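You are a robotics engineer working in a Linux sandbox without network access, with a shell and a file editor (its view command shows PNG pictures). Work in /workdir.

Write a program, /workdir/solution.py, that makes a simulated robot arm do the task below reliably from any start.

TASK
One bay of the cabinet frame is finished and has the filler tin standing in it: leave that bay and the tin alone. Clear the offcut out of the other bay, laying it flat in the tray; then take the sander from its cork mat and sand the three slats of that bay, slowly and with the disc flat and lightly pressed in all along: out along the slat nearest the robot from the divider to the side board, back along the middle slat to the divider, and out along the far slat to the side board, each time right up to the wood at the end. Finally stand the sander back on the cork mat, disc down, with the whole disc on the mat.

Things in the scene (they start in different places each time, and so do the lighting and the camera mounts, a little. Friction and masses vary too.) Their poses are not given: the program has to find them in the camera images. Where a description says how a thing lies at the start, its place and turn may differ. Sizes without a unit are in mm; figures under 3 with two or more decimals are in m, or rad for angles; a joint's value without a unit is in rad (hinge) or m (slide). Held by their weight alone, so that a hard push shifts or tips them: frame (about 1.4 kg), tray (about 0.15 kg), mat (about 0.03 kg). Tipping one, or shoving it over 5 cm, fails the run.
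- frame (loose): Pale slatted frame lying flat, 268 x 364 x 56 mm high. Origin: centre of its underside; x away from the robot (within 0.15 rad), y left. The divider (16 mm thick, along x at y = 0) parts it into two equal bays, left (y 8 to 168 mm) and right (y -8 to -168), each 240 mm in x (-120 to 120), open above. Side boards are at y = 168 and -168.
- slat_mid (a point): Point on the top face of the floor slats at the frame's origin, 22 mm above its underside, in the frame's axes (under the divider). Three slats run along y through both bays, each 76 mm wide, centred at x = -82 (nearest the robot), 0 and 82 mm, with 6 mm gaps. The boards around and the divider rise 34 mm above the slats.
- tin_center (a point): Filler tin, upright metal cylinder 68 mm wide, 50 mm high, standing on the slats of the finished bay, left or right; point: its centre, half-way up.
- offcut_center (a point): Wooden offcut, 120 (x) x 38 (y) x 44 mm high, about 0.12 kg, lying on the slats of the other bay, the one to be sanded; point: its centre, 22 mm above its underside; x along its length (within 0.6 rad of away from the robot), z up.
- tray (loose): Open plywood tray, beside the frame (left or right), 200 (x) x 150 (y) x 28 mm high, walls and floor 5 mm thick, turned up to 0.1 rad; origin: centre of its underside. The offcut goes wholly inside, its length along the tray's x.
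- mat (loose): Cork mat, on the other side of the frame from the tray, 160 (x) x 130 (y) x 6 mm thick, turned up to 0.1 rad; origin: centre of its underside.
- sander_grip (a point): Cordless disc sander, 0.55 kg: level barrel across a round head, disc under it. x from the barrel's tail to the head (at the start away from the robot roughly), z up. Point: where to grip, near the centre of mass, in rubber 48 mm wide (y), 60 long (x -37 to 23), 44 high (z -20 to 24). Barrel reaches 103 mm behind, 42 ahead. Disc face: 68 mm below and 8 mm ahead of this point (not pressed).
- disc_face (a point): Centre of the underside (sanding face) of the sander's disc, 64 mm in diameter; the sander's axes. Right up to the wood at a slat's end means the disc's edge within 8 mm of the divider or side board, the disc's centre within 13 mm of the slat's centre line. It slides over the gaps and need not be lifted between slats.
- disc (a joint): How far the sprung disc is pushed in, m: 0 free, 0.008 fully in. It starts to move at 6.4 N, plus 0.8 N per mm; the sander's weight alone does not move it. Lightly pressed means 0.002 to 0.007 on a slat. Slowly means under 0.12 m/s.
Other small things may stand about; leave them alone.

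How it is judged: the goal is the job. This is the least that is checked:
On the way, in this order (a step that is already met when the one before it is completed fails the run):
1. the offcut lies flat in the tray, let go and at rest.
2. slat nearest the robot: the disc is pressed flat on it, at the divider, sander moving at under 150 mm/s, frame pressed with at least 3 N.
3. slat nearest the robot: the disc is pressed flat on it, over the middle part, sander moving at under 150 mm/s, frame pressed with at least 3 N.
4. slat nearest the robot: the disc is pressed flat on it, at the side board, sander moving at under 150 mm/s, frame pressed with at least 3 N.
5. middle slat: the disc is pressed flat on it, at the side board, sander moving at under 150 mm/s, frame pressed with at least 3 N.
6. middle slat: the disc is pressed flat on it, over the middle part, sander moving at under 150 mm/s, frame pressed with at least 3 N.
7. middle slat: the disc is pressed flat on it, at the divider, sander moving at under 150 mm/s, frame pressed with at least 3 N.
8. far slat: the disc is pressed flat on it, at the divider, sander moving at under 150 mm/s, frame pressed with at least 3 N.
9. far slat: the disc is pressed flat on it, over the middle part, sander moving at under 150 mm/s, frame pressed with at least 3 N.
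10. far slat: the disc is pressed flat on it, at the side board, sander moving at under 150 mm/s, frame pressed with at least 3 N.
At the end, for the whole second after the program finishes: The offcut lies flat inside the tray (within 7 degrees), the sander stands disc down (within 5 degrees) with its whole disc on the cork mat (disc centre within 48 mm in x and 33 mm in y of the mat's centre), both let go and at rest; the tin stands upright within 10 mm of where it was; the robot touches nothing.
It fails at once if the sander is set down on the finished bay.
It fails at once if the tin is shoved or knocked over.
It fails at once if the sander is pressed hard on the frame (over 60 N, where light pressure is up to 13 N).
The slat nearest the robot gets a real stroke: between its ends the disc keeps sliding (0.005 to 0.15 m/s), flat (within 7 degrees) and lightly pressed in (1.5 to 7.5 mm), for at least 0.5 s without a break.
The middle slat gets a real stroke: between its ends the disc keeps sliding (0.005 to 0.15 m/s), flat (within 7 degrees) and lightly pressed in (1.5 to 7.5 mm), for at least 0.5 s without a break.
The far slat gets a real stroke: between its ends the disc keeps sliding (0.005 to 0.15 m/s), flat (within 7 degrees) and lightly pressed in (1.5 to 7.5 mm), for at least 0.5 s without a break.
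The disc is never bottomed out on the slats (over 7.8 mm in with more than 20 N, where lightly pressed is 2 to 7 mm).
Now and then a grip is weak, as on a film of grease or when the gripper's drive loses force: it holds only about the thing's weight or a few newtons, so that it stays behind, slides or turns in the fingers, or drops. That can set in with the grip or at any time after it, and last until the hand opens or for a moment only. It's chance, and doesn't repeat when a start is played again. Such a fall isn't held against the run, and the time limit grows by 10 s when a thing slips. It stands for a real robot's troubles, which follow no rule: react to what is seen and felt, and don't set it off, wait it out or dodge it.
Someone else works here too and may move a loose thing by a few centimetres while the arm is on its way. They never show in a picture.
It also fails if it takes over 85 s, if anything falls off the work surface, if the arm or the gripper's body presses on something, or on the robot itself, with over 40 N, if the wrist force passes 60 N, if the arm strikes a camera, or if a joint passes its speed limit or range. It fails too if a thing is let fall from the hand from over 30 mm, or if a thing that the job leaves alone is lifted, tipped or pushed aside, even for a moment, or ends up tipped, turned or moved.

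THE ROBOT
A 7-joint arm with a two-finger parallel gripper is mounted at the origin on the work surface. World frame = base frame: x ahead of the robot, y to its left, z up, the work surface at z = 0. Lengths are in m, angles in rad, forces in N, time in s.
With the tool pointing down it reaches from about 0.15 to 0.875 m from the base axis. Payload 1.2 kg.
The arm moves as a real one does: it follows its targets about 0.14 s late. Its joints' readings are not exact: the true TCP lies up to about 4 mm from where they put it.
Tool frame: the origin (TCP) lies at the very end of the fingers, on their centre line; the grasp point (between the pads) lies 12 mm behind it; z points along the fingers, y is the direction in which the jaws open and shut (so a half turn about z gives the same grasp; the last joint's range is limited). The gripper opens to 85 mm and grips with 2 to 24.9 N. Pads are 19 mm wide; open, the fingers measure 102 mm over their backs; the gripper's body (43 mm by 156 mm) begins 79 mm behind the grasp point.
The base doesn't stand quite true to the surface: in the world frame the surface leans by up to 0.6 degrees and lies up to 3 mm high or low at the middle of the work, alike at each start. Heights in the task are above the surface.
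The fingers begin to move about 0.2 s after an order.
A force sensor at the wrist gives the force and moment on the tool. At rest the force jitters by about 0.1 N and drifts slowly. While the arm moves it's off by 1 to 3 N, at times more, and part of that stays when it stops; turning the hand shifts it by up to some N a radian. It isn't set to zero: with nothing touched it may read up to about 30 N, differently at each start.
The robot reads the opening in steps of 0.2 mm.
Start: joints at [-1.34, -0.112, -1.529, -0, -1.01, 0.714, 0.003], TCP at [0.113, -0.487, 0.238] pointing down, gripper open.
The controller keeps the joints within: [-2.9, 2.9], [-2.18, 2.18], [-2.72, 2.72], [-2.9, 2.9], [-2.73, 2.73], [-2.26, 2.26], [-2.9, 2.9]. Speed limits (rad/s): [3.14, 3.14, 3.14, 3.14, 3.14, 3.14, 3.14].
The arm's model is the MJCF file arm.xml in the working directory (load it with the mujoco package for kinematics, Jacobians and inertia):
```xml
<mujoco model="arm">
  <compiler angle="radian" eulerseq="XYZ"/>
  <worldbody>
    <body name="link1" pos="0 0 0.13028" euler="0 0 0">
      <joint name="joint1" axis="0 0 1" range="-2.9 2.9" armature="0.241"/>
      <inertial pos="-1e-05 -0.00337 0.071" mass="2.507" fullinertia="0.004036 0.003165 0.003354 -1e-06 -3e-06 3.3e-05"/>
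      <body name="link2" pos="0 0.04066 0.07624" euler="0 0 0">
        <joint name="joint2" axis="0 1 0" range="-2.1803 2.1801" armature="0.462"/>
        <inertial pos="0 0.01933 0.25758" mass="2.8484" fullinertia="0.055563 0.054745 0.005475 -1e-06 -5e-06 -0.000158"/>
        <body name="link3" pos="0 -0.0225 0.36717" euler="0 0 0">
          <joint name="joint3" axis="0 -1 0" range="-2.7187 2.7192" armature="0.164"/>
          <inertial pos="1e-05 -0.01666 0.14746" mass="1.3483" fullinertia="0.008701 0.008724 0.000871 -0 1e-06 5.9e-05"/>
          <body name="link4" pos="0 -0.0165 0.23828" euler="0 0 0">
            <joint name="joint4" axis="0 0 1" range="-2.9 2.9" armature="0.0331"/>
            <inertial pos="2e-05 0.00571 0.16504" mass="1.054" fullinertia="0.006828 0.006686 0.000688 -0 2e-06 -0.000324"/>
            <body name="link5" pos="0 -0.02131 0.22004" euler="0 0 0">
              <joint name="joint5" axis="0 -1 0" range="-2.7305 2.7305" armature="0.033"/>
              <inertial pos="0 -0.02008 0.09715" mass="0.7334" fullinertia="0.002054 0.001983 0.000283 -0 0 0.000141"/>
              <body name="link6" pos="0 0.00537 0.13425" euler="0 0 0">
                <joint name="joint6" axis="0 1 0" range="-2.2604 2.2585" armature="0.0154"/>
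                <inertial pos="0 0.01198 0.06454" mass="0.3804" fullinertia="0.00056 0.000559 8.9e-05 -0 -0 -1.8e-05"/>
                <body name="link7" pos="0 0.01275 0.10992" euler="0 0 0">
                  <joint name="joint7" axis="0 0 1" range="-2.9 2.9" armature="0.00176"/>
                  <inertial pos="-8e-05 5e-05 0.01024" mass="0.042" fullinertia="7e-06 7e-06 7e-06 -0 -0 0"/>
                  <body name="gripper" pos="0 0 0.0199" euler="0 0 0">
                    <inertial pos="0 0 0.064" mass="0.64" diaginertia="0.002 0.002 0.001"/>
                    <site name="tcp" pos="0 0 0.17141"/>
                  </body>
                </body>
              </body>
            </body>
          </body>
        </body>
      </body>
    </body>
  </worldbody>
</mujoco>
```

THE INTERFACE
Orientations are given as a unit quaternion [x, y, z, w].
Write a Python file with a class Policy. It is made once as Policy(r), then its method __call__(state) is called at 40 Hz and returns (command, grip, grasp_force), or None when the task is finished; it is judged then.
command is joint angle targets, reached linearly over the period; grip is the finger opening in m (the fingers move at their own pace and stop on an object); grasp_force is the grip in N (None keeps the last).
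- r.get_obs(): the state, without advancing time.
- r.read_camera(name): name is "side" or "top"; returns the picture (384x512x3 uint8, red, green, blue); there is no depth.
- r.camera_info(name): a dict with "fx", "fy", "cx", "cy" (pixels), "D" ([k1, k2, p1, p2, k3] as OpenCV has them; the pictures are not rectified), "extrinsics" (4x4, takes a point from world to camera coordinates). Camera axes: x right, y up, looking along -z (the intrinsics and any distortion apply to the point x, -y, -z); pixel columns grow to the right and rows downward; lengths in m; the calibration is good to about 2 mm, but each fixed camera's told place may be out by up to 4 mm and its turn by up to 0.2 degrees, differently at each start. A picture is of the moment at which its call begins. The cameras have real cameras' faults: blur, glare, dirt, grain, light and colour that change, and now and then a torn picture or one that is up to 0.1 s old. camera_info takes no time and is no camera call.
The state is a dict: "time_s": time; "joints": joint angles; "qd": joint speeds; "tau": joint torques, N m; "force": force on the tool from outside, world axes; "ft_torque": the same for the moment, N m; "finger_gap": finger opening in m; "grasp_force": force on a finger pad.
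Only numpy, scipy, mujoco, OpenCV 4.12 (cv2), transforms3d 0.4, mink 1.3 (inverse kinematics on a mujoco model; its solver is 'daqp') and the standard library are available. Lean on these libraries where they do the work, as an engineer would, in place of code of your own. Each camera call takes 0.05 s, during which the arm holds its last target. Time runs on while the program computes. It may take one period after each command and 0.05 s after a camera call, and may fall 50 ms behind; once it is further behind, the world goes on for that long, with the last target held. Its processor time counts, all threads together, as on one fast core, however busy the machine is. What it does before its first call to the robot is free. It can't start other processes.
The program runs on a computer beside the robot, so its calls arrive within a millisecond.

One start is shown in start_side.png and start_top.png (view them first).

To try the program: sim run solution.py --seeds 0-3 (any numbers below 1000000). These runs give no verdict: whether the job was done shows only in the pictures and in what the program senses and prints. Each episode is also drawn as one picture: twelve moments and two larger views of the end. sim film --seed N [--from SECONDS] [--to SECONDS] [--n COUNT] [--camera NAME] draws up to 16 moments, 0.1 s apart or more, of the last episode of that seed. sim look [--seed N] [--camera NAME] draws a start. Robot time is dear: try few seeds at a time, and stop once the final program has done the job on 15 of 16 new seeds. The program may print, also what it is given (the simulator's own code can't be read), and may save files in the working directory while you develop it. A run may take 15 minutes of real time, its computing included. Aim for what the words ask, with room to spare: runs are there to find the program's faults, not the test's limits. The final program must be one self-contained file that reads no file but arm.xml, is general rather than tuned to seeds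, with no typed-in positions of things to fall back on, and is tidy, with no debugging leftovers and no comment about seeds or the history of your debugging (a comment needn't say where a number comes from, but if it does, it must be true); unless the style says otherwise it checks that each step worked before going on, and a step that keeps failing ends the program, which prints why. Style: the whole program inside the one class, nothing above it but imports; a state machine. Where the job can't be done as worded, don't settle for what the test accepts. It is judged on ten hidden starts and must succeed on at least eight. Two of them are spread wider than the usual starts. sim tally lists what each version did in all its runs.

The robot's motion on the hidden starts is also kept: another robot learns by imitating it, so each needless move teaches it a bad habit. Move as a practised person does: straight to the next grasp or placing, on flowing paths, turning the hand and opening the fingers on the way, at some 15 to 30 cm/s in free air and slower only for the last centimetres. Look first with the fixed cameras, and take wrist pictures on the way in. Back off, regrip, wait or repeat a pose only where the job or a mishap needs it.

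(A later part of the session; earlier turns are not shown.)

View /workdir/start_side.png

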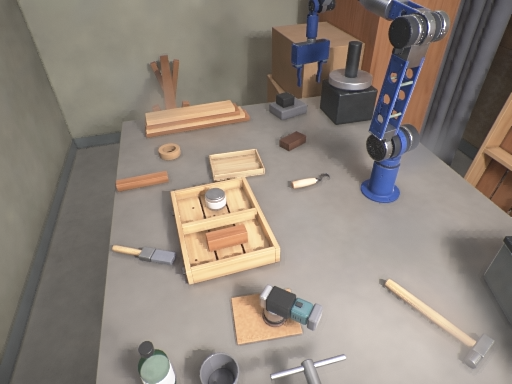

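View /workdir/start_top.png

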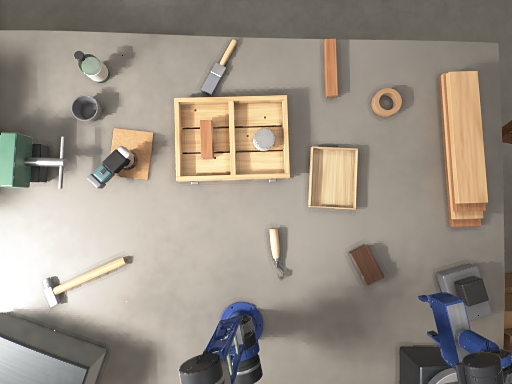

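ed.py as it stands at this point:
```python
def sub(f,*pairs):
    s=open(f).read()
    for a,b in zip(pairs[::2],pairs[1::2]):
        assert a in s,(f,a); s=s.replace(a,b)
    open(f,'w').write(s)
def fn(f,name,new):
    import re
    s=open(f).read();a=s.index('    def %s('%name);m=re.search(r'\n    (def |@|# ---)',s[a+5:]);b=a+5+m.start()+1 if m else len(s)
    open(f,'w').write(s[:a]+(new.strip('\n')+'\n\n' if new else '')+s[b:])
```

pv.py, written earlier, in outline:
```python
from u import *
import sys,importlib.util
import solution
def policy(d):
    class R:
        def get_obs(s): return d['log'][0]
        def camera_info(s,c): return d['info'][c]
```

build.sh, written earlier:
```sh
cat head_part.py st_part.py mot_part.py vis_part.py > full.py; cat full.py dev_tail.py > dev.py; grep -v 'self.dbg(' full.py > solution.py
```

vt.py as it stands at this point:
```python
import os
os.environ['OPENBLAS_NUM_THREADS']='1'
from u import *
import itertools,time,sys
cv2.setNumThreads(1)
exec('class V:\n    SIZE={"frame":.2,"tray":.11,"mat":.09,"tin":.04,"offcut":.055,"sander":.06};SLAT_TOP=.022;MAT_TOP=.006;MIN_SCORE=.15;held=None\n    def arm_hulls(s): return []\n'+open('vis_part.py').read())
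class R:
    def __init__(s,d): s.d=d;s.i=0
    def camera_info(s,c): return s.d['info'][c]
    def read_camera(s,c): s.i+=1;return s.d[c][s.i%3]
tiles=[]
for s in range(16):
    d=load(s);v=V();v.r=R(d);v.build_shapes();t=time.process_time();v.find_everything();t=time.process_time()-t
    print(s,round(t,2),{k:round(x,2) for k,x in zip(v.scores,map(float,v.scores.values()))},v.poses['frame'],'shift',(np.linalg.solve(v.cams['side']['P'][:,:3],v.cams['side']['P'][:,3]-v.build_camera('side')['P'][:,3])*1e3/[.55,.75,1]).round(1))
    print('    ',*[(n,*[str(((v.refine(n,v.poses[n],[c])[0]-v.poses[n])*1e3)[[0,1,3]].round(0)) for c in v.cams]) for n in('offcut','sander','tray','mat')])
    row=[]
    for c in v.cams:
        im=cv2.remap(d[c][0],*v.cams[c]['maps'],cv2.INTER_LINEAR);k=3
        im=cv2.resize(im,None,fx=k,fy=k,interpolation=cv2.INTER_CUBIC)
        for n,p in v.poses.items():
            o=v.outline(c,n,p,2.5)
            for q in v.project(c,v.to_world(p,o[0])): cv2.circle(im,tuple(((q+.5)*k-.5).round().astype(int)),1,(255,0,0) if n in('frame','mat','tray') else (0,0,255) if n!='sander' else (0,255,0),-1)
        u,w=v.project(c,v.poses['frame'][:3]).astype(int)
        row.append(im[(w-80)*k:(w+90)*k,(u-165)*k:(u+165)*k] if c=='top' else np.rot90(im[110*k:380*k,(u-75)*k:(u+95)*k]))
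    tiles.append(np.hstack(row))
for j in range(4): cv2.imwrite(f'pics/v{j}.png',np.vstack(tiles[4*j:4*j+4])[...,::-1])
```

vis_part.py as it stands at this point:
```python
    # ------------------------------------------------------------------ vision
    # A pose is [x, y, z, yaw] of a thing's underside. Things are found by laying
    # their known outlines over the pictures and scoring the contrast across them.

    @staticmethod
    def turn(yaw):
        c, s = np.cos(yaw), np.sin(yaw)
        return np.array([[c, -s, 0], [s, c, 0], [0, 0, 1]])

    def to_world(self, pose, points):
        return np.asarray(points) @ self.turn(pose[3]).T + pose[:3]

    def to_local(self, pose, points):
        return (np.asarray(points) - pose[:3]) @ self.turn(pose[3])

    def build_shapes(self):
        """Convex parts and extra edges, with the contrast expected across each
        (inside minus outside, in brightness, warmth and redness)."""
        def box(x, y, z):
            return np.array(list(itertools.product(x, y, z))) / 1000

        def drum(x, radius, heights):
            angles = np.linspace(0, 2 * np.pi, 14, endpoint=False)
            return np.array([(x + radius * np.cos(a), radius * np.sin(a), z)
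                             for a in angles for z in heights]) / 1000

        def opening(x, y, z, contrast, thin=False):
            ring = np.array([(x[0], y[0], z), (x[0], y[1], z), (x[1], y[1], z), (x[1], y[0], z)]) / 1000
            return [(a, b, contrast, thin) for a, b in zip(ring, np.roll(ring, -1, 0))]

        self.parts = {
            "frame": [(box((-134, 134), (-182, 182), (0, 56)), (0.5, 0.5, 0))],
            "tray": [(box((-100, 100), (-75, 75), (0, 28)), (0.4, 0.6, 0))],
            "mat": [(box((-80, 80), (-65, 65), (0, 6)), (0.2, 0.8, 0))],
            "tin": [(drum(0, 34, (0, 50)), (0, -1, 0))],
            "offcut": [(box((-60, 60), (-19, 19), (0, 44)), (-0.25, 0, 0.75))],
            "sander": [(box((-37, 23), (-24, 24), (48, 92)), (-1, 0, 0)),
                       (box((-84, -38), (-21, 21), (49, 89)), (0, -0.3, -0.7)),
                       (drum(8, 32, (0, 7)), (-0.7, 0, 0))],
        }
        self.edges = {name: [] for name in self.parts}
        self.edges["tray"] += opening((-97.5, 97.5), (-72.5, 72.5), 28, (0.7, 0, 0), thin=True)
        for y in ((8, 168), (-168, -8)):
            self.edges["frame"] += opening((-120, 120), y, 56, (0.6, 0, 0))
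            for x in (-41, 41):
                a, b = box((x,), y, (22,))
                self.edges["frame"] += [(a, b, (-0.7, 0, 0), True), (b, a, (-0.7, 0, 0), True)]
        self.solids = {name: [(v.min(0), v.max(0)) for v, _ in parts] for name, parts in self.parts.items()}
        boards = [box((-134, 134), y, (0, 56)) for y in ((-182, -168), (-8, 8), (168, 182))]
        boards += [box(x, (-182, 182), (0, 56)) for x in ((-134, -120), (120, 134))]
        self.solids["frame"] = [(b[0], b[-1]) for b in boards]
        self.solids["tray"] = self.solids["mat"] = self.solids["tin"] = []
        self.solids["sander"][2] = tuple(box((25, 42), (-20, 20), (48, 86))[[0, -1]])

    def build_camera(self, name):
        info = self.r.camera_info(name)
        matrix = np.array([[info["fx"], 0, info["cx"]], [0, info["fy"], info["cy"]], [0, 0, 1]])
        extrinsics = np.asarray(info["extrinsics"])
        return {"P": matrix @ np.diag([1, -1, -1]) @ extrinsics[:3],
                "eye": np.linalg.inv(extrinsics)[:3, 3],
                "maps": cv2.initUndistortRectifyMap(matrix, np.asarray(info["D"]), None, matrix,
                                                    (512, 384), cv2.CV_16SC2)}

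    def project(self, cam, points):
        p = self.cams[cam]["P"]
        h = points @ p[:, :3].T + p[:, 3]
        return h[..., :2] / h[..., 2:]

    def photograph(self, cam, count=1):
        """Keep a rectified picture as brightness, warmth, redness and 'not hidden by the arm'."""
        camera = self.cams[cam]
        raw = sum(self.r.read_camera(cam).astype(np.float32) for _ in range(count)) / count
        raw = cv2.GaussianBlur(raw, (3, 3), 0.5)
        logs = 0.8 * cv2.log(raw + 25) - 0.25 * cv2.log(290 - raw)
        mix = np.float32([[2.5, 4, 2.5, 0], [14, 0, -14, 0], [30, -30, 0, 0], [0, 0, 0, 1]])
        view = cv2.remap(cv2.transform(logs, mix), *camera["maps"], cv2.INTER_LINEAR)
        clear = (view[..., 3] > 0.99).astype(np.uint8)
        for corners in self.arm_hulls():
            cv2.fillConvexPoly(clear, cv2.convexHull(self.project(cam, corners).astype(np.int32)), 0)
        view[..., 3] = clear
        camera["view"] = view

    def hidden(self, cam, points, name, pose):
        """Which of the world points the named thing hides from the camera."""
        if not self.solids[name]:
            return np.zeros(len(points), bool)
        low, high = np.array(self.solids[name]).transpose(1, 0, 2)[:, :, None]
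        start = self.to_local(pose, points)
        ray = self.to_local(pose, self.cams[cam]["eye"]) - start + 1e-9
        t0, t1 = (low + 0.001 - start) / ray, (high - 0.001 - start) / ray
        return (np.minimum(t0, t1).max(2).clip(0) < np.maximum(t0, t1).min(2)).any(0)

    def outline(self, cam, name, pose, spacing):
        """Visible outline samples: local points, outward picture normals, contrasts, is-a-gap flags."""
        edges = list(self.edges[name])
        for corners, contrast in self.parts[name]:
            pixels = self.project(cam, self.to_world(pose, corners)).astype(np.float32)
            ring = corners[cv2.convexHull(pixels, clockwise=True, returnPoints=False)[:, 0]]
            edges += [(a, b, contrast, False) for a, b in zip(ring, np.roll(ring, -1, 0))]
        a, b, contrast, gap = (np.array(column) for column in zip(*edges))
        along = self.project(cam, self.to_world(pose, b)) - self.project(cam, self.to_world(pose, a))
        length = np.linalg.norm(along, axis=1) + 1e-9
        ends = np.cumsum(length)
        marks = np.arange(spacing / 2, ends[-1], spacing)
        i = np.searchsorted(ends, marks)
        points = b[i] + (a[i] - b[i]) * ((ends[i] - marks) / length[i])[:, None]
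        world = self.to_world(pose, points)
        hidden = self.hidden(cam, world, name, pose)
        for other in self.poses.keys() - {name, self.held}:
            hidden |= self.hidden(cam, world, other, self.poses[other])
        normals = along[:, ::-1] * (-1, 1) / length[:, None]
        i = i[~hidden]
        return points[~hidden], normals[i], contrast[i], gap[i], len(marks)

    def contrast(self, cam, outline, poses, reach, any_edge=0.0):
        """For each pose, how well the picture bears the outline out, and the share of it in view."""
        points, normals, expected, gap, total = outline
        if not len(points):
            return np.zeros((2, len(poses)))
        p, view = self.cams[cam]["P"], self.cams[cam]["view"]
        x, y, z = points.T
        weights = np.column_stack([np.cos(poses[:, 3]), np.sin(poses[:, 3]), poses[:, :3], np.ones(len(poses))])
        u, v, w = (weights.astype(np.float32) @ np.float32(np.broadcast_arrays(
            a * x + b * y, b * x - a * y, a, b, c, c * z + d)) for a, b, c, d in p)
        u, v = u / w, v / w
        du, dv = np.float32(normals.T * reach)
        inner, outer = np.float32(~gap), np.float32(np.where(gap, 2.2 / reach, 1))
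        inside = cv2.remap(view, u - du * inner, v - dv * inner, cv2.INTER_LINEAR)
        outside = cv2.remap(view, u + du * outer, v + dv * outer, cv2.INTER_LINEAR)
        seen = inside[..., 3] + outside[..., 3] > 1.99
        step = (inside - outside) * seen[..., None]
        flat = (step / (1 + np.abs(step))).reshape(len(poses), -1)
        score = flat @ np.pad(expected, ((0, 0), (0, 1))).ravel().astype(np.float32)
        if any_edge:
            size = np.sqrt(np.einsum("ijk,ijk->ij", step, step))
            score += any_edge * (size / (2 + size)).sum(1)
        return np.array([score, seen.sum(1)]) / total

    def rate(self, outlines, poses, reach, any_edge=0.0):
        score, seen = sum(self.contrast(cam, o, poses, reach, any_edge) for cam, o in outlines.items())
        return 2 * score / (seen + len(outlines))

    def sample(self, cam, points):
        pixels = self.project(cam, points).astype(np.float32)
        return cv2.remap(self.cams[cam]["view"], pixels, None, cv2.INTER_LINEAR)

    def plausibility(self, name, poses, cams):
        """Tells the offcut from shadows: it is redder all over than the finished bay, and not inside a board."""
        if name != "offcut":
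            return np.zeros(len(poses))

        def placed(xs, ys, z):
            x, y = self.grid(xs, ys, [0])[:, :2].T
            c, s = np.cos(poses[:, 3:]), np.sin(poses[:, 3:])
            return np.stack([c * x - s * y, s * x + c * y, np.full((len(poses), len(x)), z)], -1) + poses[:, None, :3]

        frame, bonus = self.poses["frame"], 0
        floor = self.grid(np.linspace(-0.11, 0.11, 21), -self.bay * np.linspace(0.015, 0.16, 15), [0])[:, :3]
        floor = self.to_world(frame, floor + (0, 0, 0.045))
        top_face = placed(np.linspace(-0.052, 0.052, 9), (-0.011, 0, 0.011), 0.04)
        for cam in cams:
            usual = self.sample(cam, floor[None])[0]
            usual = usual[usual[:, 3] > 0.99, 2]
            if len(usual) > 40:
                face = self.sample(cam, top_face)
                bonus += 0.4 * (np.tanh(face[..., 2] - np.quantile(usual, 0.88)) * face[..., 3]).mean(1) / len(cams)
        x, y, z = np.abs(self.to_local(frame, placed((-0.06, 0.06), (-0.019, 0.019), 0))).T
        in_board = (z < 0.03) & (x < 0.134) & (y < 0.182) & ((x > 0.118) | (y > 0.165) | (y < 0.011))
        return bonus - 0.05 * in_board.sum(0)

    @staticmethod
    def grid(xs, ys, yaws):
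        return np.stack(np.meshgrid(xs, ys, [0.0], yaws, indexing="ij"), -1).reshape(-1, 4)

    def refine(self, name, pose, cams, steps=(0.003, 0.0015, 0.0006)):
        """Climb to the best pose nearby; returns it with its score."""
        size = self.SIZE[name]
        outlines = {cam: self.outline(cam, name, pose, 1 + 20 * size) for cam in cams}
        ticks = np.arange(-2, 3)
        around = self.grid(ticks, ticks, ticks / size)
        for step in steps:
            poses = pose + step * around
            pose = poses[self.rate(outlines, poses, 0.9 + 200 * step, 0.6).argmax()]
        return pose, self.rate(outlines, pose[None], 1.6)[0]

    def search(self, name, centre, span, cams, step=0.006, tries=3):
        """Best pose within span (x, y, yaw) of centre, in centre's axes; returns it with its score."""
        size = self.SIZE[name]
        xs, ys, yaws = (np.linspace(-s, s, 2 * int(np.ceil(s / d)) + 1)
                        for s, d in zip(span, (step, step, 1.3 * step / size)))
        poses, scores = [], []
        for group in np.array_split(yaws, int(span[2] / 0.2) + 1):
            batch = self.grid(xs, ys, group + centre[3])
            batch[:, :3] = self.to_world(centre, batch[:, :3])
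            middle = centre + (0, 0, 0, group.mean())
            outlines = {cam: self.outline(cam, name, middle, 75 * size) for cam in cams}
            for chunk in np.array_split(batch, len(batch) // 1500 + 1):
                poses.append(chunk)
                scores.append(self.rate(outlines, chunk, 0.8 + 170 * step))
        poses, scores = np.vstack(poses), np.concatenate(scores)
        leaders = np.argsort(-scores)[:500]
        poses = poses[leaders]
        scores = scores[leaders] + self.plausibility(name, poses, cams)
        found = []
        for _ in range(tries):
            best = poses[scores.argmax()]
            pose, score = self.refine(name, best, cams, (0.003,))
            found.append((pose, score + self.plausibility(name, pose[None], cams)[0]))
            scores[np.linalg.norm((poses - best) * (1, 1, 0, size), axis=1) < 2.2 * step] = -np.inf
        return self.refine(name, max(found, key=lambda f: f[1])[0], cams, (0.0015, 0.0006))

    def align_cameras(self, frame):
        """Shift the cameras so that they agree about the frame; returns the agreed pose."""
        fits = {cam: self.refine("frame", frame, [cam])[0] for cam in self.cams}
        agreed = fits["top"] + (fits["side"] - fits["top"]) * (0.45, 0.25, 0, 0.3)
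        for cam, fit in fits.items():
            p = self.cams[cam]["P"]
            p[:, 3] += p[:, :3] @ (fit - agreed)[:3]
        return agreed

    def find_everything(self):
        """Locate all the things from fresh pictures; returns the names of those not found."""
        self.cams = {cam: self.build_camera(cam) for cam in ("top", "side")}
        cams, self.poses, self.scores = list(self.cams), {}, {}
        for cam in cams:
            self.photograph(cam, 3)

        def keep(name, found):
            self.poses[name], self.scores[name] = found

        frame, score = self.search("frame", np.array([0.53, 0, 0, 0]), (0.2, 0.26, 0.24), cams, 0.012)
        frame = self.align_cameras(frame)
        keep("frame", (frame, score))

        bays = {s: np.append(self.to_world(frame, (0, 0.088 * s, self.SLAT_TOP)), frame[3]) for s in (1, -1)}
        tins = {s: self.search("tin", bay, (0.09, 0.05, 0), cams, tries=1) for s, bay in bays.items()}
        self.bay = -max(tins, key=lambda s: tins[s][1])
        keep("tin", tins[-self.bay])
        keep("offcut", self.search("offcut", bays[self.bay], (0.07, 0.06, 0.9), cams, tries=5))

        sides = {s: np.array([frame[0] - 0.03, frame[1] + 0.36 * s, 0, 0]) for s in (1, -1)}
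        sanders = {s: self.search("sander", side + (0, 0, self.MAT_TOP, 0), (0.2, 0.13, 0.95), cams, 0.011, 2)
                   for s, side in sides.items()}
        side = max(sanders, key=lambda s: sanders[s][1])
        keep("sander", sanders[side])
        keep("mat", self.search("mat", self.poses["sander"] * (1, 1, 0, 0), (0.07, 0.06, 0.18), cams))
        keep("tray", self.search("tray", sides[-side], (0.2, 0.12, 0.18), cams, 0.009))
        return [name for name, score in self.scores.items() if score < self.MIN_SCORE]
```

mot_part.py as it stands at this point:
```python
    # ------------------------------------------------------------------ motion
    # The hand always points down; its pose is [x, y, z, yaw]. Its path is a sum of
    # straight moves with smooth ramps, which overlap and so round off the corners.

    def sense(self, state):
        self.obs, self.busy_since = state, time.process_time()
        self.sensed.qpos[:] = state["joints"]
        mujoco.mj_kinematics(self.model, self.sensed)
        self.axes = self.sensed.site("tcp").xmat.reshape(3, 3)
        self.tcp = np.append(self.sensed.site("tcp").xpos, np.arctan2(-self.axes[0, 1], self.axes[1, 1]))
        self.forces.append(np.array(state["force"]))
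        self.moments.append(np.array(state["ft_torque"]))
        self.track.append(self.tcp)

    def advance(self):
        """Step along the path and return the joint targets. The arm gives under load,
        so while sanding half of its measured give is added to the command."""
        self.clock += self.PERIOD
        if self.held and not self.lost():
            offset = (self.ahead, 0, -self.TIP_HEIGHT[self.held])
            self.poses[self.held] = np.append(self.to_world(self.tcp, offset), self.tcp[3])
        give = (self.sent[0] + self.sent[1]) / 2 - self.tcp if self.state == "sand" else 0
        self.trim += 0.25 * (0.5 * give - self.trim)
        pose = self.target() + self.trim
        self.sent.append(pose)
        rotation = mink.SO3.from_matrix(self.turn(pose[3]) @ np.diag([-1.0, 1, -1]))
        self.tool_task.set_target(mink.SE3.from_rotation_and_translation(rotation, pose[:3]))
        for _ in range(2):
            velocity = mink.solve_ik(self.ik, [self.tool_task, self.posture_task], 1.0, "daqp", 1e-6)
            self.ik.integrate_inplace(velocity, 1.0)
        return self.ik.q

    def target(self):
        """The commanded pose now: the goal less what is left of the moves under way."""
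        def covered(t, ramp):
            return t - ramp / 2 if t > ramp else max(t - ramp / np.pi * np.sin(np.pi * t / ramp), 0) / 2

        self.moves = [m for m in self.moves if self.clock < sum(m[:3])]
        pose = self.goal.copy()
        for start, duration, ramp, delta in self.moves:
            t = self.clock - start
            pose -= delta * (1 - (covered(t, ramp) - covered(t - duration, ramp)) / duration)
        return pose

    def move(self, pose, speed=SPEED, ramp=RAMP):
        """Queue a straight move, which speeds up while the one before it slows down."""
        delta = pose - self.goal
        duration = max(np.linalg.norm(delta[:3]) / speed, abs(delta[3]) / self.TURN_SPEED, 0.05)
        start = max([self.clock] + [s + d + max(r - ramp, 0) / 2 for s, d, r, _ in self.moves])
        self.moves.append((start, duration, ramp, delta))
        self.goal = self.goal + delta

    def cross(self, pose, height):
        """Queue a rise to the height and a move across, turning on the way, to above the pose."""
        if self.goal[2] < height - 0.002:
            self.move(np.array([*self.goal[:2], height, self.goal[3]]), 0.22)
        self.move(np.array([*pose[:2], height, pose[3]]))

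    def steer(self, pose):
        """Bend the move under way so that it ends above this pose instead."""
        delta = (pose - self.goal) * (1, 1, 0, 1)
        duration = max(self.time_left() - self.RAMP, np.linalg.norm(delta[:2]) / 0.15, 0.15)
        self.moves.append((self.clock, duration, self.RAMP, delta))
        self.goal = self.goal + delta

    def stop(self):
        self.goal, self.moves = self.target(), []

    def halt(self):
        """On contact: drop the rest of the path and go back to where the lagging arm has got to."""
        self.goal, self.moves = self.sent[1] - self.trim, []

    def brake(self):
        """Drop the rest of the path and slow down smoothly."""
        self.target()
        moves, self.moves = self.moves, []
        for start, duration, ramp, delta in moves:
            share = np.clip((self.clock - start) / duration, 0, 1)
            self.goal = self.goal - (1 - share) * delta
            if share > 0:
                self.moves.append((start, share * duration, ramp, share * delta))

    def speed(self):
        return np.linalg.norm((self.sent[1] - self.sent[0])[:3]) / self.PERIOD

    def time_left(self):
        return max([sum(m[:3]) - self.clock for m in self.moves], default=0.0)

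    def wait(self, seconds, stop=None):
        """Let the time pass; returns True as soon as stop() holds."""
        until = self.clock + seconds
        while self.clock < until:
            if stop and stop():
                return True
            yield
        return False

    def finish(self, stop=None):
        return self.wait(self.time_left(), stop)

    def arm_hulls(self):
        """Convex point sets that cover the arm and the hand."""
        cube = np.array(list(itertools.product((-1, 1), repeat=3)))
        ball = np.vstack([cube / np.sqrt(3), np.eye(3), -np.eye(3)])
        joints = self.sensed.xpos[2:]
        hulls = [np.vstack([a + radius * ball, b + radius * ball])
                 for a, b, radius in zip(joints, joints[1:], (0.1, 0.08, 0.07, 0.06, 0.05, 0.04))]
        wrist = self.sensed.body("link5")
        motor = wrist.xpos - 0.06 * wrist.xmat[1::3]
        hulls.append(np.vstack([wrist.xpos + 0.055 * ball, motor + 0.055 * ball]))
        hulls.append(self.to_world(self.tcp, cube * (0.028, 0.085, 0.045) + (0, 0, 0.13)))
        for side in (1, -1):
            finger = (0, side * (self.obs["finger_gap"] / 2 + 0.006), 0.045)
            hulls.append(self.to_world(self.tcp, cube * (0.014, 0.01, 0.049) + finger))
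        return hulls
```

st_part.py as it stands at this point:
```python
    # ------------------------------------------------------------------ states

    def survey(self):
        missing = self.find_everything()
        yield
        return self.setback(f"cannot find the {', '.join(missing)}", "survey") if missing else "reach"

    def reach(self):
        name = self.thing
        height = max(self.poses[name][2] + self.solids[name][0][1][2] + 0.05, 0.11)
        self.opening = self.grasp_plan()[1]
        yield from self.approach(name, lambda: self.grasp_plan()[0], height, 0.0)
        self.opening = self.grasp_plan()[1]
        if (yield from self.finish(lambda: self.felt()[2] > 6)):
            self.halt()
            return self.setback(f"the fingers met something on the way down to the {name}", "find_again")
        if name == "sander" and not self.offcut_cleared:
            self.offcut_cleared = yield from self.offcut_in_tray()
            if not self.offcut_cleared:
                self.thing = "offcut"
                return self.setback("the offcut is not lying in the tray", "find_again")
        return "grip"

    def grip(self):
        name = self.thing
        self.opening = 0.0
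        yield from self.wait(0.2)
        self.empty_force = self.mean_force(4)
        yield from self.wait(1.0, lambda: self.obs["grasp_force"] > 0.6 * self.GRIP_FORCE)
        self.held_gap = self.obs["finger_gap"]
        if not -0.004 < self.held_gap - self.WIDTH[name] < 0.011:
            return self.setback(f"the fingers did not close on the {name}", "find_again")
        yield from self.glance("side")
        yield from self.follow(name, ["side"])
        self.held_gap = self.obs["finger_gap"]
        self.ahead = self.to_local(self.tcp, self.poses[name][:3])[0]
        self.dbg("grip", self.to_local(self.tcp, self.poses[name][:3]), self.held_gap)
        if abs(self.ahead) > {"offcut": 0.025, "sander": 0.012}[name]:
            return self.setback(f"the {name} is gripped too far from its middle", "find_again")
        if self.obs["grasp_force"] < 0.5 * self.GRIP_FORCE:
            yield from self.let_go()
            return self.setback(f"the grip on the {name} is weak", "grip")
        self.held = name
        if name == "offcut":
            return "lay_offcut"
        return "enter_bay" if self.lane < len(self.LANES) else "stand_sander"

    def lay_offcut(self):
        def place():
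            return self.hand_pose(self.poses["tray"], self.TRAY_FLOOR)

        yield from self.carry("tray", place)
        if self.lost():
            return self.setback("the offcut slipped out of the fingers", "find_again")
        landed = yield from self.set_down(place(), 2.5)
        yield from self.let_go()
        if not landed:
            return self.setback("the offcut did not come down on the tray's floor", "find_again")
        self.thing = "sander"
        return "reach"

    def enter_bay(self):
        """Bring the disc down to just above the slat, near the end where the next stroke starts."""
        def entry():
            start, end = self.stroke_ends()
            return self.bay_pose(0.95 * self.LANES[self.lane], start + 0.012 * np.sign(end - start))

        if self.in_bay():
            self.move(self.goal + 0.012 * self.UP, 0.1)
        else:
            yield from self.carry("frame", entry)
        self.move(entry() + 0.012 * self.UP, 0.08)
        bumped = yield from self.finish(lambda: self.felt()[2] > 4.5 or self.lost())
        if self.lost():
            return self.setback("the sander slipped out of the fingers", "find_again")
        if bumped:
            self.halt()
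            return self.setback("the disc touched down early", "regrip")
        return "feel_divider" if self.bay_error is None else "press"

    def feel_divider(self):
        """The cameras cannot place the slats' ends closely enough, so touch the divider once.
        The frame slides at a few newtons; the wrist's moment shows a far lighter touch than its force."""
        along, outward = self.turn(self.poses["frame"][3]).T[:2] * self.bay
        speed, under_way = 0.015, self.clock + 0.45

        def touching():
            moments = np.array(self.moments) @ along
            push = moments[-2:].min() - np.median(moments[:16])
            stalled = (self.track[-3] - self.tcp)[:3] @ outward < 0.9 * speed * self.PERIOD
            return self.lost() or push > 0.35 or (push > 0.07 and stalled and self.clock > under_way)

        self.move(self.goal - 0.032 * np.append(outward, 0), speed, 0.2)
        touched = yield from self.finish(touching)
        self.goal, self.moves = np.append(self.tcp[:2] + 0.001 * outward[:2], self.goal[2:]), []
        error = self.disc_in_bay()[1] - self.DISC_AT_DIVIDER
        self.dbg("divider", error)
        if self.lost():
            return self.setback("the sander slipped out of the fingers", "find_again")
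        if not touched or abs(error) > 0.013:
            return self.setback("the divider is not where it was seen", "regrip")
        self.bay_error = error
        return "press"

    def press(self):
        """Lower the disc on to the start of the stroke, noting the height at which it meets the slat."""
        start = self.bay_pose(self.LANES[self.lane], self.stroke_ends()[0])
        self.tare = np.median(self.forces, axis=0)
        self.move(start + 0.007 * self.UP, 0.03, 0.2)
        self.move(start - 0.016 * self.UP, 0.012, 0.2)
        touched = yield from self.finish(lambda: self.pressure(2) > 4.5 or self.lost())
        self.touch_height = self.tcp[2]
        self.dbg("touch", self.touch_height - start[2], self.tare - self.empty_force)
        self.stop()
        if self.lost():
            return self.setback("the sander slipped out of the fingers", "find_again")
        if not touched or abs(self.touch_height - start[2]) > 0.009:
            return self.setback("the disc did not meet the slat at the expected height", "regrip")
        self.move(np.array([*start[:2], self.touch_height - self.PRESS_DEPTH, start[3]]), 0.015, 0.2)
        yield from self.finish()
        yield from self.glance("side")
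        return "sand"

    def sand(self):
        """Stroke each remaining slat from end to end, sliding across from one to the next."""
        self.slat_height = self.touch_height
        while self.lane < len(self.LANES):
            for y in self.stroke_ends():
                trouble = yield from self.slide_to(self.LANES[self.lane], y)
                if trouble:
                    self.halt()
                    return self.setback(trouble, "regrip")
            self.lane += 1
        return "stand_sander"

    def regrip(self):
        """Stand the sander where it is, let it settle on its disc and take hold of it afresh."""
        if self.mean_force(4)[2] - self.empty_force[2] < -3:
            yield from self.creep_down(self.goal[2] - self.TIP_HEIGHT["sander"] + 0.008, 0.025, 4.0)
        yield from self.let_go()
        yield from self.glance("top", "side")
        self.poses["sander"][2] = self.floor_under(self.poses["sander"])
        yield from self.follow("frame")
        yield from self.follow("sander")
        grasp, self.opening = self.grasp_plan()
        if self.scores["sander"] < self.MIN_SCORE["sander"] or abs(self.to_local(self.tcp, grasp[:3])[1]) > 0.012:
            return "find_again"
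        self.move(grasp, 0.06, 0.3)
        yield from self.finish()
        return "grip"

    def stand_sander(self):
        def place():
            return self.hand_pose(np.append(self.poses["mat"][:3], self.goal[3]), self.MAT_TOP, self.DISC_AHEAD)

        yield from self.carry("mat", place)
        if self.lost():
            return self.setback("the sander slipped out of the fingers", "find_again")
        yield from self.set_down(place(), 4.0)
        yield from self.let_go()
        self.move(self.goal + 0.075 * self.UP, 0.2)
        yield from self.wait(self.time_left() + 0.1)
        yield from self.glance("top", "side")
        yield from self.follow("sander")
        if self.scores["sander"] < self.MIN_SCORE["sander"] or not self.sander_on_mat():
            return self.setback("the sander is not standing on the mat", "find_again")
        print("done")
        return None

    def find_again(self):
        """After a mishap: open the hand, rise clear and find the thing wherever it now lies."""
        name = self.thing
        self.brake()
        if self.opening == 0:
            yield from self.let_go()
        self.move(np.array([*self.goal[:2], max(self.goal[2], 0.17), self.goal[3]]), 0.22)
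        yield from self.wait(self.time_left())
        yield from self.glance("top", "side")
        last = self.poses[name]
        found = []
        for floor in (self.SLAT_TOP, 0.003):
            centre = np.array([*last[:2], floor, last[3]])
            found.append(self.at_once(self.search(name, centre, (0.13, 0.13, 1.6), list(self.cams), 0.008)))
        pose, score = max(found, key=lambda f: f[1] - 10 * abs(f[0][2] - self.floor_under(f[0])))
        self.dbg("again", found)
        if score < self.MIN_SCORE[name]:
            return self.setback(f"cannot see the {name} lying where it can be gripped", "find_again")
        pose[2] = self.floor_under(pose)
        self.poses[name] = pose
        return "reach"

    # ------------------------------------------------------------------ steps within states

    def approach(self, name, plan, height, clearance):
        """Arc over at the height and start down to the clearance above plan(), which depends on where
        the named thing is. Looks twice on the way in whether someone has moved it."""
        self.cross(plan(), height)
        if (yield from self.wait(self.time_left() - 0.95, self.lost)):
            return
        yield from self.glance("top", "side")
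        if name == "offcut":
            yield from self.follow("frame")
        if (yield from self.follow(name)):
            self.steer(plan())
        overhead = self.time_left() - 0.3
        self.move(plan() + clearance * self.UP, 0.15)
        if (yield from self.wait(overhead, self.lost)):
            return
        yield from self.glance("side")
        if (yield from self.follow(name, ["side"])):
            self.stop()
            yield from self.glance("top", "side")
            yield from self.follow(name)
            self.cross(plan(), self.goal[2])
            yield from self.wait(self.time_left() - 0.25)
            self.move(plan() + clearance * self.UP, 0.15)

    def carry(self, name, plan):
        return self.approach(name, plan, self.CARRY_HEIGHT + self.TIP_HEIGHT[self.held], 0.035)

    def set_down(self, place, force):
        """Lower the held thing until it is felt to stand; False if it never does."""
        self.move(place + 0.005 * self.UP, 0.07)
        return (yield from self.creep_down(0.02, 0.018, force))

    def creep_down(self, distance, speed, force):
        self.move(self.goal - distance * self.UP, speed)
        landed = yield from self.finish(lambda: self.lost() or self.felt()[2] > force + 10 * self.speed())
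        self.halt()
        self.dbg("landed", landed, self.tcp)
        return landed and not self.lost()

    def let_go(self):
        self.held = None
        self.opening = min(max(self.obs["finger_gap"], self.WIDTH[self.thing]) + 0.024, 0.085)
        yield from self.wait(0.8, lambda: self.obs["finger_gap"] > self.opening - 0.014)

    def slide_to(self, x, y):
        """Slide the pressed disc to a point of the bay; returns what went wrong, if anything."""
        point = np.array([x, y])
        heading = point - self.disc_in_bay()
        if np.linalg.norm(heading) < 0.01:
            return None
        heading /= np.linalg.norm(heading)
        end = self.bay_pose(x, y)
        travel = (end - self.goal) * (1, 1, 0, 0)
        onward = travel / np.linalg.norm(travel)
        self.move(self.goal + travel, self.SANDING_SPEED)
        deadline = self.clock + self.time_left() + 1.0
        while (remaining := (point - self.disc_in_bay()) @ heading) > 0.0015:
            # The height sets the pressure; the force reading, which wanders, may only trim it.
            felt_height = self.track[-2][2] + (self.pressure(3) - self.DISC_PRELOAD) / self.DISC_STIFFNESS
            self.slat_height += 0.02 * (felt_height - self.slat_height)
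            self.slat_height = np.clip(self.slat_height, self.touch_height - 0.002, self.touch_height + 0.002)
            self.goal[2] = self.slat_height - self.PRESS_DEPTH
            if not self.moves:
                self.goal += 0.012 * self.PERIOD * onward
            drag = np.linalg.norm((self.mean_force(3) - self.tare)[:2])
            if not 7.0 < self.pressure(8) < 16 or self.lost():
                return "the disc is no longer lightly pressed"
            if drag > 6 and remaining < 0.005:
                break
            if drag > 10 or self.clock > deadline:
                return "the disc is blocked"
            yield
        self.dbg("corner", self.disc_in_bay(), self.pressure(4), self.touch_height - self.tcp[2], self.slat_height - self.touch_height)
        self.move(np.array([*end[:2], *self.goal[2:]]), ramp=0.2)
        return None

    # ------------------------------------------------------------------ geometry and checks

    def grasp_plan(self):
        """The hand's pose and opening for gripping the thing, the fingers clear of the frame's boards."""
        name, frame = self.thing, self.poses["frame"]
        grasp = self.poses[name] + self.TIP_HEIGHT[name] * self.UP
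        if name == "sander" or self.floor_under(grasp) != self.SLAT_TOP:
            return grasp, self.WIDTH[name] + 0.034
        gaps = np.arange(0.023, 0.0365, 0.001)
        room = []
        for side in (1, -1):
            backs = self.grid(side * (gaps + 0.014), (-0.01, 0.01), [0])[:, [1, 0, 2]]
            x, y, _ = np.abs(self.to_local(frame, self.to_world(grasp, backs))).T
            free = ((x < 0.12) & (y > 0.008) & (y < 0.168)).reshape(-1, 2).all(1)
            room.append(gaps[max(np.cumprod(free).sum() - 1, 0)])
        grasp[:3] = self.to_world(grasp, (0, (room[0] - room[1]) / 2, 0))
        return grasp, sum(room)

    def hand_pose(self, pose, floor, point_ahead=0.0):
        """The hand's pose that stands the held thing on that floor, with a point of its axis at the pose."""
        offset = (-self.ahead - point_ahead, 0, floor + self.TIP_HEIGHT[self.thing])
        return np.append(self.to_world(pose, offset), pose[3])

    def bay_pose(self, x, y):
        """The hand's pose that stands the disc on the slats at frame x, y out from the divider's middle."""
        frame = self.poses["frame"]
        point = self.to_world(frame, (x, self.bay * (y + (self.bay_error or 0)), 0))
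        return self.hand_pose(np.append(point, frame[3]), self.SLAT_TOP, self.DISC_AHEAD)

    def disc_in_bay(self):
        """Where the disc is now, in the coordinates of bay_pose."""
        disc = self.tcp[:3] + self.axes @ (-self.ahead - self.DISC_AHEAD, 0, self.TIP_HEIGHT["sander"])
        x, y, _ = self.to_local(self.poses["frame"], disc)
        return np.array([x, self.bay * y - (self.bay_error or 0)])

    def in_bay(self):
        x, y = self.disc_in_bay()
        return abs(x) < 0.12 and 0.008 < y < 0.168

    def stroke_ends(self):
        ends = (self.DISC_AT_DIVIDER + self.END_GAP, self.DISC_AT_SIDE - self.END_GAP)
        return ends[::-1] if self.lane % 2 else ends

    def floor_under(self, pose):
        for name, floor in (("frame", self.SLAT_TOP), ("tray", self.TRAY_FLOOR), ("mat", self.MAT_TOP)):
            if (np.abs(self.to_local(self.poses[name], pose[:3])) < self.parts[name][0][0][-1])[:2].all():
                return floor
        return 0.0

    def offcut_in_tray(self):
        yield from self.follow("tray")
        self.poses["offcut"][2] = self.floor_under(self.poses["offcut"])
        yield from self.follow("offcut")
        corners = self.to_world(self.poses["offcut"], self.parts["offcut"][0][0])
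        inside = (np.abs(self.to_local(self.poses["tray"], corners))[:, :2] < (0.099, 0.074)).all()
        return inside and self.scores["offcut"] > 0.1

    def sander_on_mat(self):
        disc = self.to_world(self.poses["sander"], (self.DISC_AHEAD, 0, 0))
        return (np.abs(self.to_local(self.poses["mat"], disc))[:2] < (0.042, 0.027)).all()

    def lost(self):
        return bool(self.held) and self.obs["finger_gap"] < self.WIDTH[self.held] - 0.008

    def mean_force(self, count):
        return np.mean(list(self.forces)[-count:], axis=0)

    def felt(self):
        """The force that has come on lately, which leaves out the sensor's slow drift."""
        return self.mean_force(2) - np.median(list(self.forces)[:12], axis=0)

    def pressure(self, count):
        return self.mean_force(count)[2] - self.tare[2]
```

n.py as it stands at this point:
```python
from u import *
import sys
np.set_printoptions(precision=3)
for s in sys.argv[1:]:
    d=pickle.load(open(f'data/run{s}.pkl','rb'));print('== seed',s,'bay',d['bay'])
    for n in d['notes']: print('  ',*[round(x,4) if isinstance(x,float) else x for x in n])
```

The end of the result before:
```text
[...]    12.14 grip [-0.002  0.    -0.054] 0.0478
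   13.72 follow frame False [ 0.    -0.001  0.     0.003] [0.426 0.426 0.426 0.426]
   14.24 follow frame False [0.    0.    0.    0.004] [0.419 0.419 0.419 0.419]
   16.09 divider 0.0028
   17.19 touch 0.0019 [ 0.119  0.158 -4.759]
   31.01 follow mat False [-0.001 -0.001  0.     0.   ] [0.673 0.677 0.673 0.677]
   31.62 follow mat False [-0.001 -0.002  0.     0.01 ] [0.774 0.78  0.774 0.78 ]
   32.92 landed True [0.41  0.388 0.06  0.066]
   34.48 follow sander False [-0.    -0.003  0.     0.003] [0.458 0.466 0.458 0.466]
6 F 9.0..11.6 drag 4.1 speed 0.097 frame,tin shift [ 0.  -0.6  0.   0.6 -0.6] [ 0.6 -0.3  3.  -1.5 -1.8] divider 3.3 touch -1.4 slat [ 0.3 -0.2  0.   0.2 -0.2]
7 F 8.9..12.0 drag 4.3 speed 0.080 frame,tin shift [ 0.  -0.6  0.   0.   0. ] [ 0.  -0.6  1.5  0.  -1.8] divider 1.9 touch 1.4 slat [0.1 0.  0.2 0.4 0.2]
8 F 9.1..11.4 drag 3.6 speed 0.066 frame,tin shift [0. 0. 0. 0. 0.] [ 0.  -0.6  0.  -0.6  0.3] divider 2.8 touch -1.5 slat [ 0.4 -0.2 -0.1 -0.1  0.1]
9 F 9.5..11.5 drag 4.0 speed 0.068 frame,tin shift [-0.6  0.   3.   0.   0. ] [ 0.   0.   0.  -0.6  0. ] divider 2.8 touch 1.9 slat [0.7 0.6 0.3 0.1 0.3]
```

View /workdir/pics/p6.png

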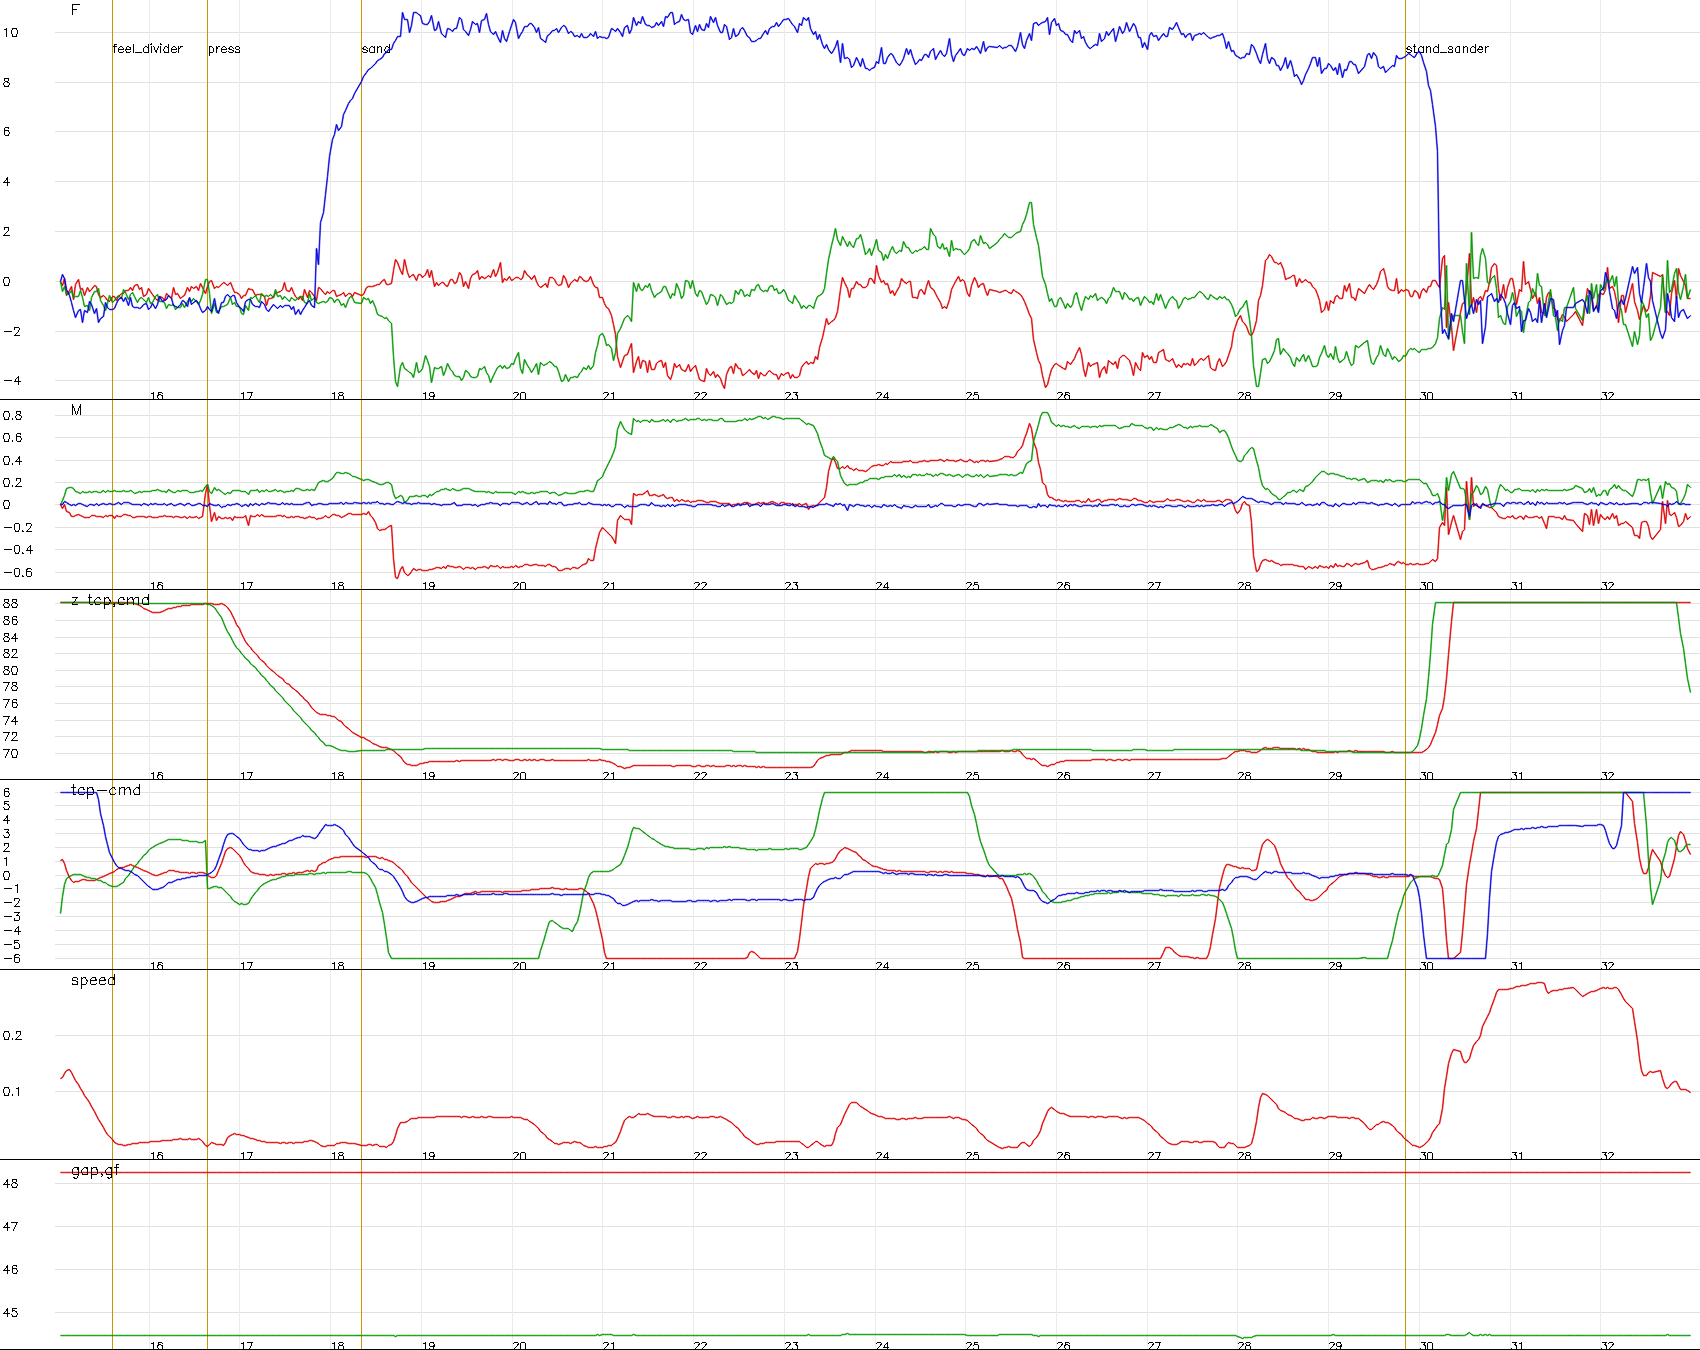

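```bash
cd /workdir; python - <<'E'
from ed import *
H,S,M,V='head_part.py','st_part.py','mot_part.py','vis_part.py'
sub(V,'''    def to_world(''','''    @staticmethod
    def tip(pitch):
        c, s = np.cos(pitch), np.sin(pitch)
        return np.array([[c, 0, s], [0, 1, 0], [-s, 0, c]])

    def to_world(''',
'def outline(self, cam, name, pose, spacing):','def outline(self, cam, name, pose, spacing, pitch=0.0):',
'''        for corners, contrast in self.parts[name]:
''','''        for corners, contrast in self.parts[name]:
            corners = corners @ self.tip(pitch).T
''','def hidden(self, cam, points, name, pose):','def hidden(self, cam, points, name, pose, pitch=0.0):',
'start = self.to_local(pose, points)','start = self.to_local(pose, points) @ self.tip(pitch)','["eye"]) - start','["eye"]) @ self.tip(pitch) - start',
'self.hidden(cam, world, name, pose)','self.hidden(cam, world, name, pose, pitch)',
'steps=(0.003, 0.0015, 0.0006)):','steps=(0.003, 0.0015, 0.0006), pitch=0.0):','1 + 20 * size)','1 + 20 * size, pitch)',
'cams, step=0.006, tries=3):','cams, step=0.006, tries=3, pitch=0.0):','75 * size)','75 * size, pitch)','cams, (0.003,))','cams, (0.003,), pitch)','cams, (0.0015, 0.0006))','cams, (0.0015, 0.0006), pitch)',
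'''    def breathe(''','''    def fit_in_hand(self):
        """How the held thing has slid (ahead, up) and pitched in the fingers, by the latest side picture.
        Reports no change unless that fits clearly worse."""
        name, pose = self.held, self.held_pose(self.cams["side"]["tcp"])
        pinch = np.array([-self.ahead, 0, self.TIP_HEIGHT[name] + 0.012])

        def best(pitch, centre, xs, zs, reach):
            slides = centre + self.grid(xs, zs, [0])[:, [0, 2, 1]]
            poses = np.tile(pose, (len(slides), 1))
            poses[:, :3] = self.to_world(pose, slides + pinch - self.tip(pitch) @ pinch)
            outlines = {"side": self.outline("side", name, poses.mean(0), 1.5, pitch)}
            scores = self.rate(outlines, poses, reach, 0.3, doubt=0.3)
            return scores.max(), slides[scores.argmax()], pitch

        fits, fine = [], np.linspace(-0.003, 0.003, 5)
        for pitch in np.sinh(np.arange(-9, 10) / 3) / 10:
            yield from self.breathe()
            rough = best(pitch, 0, np.arange(-0.024, 0.025, 0.006), np.arange(-0.036, 0.013, 0.006), 2.0)
            fits.append(best(pitch, rough[1], fine, fine, 1.3))
        score, slide, pitch = max(fits, key=lambda fit: fit[0])
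        unmoved = max(best(p, 0, 2 * fine, np.linspace(-0.009, 0.009, 10), 1.3)[0] for p in (-0.03, 0, 0.03))
        self.dbg("inhand", score, unmoved, slide, pitch)
        return (slide, pitch) if score > 1.1 * unmoved else (np.zeros(3), 0.0)

    def breathe(''','camera["view"] = view','camera["view"], camera["tcp"] = view, self.tcp')
sub(M,'''            offset = (self.ahead, 0, -self.TIP_HEIGHT[self.held])
            self.poses[self.held] = np.append(self.to_world(self.tcp, offset), self.tcp[3])
''','''            self.poses[self.held] = self.held_pose(self.tcp)
''')
sub(S,'''    def bay_pose(''','''    def held_pose(self, hand):
        return np.append(self.to_world(hand, (self.ahead, 0, -self.TIP_HEIGHT[self.held])), hand[3])

    def bay_pose(''')
E
sh build.sh; cat > ih.py <<'E'
import full,sys;sys.modules['solution']=full
from pv import *
np.set_printoptions(precision=3)
for s in range(2,10):
    d=pickle.load(open(f'data/run{s}.pkl','rb'));v=policy(d);L=d['log'];A=lambda k:np.array([l[k] for l in L])
    v.dbg=lambda *a:print('   ',st,'%.2f %.2f'%a[1:3],a[3],round(a[4],2))
    i=[i for i,l in enumerate(L) if l['state']=='feel_divider'][10:20]
    print(s,'dM',A('ft_torque')[i].mean(0)-A('ft_torque')[-5:].mean(0),'dF',A('force')[i].mean(0)-A('force')[-5:].mean(0))
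    for obs,c,im,st,poses in d['pics'][6:]:
        if c=='side' and st in('press','enter_bay','lay_offcut','grip'):
            v.sense(obs);v.r.im=im;v.poses=poses;v.photograph(c);v.held='sander' if obs['finger_gap']>.045 else 'offcut';v.ahead=0;v.at_once(v.fit_in_hand())
E
python ih.py
```

```text
2 dM [-0.013 -0.117 -0.004] dF [ 0.269 -0.165 -4.836]
    grip 0.79 0.79 [-0.  0. -0.] 0.0
    lay_offcut 0.87 0.86 [-0.     0.    -0.005] 0.0
    grip 0.47 0.46 [0.001 0.    0.009] 0.0
    enter_bay 0.64 0.65 [-0.002  0.     0.004] 0.0
    press 0.72 0.72 [-0.     0.     0.001] 0.03
3 dM [-0.026 -0.081  0.001] dF [-0.36  -0.589 -4.984]
    grip 0.63 0.62 [-0.     0.     0.003] -0.03
    lay_offcut 0.78 0.79 [-0.005  0.     0.006] 0.0
    grip 0.78 0.78 [-0.003  0.     0.004] -0.03
    enter_bay 0.71 0.71 [-0.003  0.     0.004] 0.0
    press 0.66 0.65 [-0.003  0.     0.003] 0.0
4 dM [-0.019 -0.08   0.003] dF [ 0.034 -0.488 -4.608]
    grip 0.52 0.51 [-0.     0.    -0.002] 0.07
    lay_offcut 0.61 0.61 [0.003 0.    0.006] 0.07
    grip 0.58 0.57 [-0.003  0.     0.003] 0.0
    enter_bay 0.64 0.65 [0.001 0.    0.006] 0.0
    press 0.65 0.66 [-0.     0.     0.003] 0.03
5 dM [ 0.023 -0.043 -0.008] dF [-0.394  0.019 -5.539]
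    grip 0.67 0.68 [-0.  0. -0.] 0.03
    lay_offcut 0.83 0.83 [-0.003  0.     0.001] 0.03
    grip 0.69 0.67 [0.003 0.    0.003] 0.03
    enter_bay 0.64 0.64 [0.001 0.    0.006] -0.07
    press 0.62 0.61 [0.003 0.    0.004] -0.07
6 dM [ 0.007 -0.089 -0.005] dF [ 0.127  0.025 -5.012]
    grip 0.72 0.72 [-0.     0.     0.003] 0.07
    lay_offcut 0.71 0.70 [0.001 0.    0.004] 0.12
    lay_offcut 0.74 0.73 [-0.     0.    -0.003] -0.07
    grip 0.73 0.73 [-0.002  0.     0.001] 0.0
    enter_bay 0.73 0.72 [0.001 0.    0.006] 0.03
    enter_bay 0.69 0.68 [-0.     0.     0.006] 0.0
    press 0.58 0.58 [-0.002  0.     0.004] 0.0
7 dM [-0.001 -0.062 -0.006] dF [-0.225  0.293 -4.493]
    grip 0.76 0.74 [-0.003  0.     0.004] 0.0
    lay_offcut 0.83 0.83 [-0.003  0.     0.001] 0.0
    lay_offcut 0.84 0.83 [-0.003  0.     0.003] 0.03
    grip 0.38 0.32 [-0.009  0.     0.003] -1.0
    enter_bay 0.32 0.29 [ 0.009  0.    -0.039] 1.0
    enter_bay 0.60 0.59 [0.001 0.    0.009] 0.0
    press 0.64 0.63 [0.001 0.    0.006] 0.03
8 dM [ 0.014 -0.048  0.006] dF [-0.108  0.108 -4.545]
    grip 0.58 0.57 [-0.002  0.     0.001] 0.03
    lay_offcut 0.56 0.55 [-0.003  0.     0.004] -0.07
    lay_offcut 0.59 0.59 [0.001 0.    0.004] 0.07
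    lay_offcut 0.68 0.68 [-0.     0.     0.003] -0.03
    grip 0.67 0.68 [0.003 0.    0.006] 0.03
    enter_bay 0.67 0.68 [-0.     0.     0.009] -0.03
    enter_bay 0.63 0.62 [0.003 0.    0.009] -0.03
    press 0.60 0.60 [0.003 0.    0.009] 0.03
9 dM [-0.012 -0.124  0.004] dF [-0.218 -0.034 -4.813]
    grip 0.59 0.58 [-0.002  0.    -0.006] 0.03
    lay_offcut 0.69 0.69 [-0.     0.    -0.003] 0.03
    lay_offcut 0.79 0.79 [-0.002  0.    -0.003] 0.03
    grip 0.51 0.51 [-0.002  0.     0.006] 0.03
    enter_bay 0.64 0.63 [-0.002  0.     0.001] 0.03
    enter_bay 0.65 0.65 [-0.002  0.    -0.002] 0.07
    press 0.61 0.60 [-0.005  0.    -0.   ] -0.03
```

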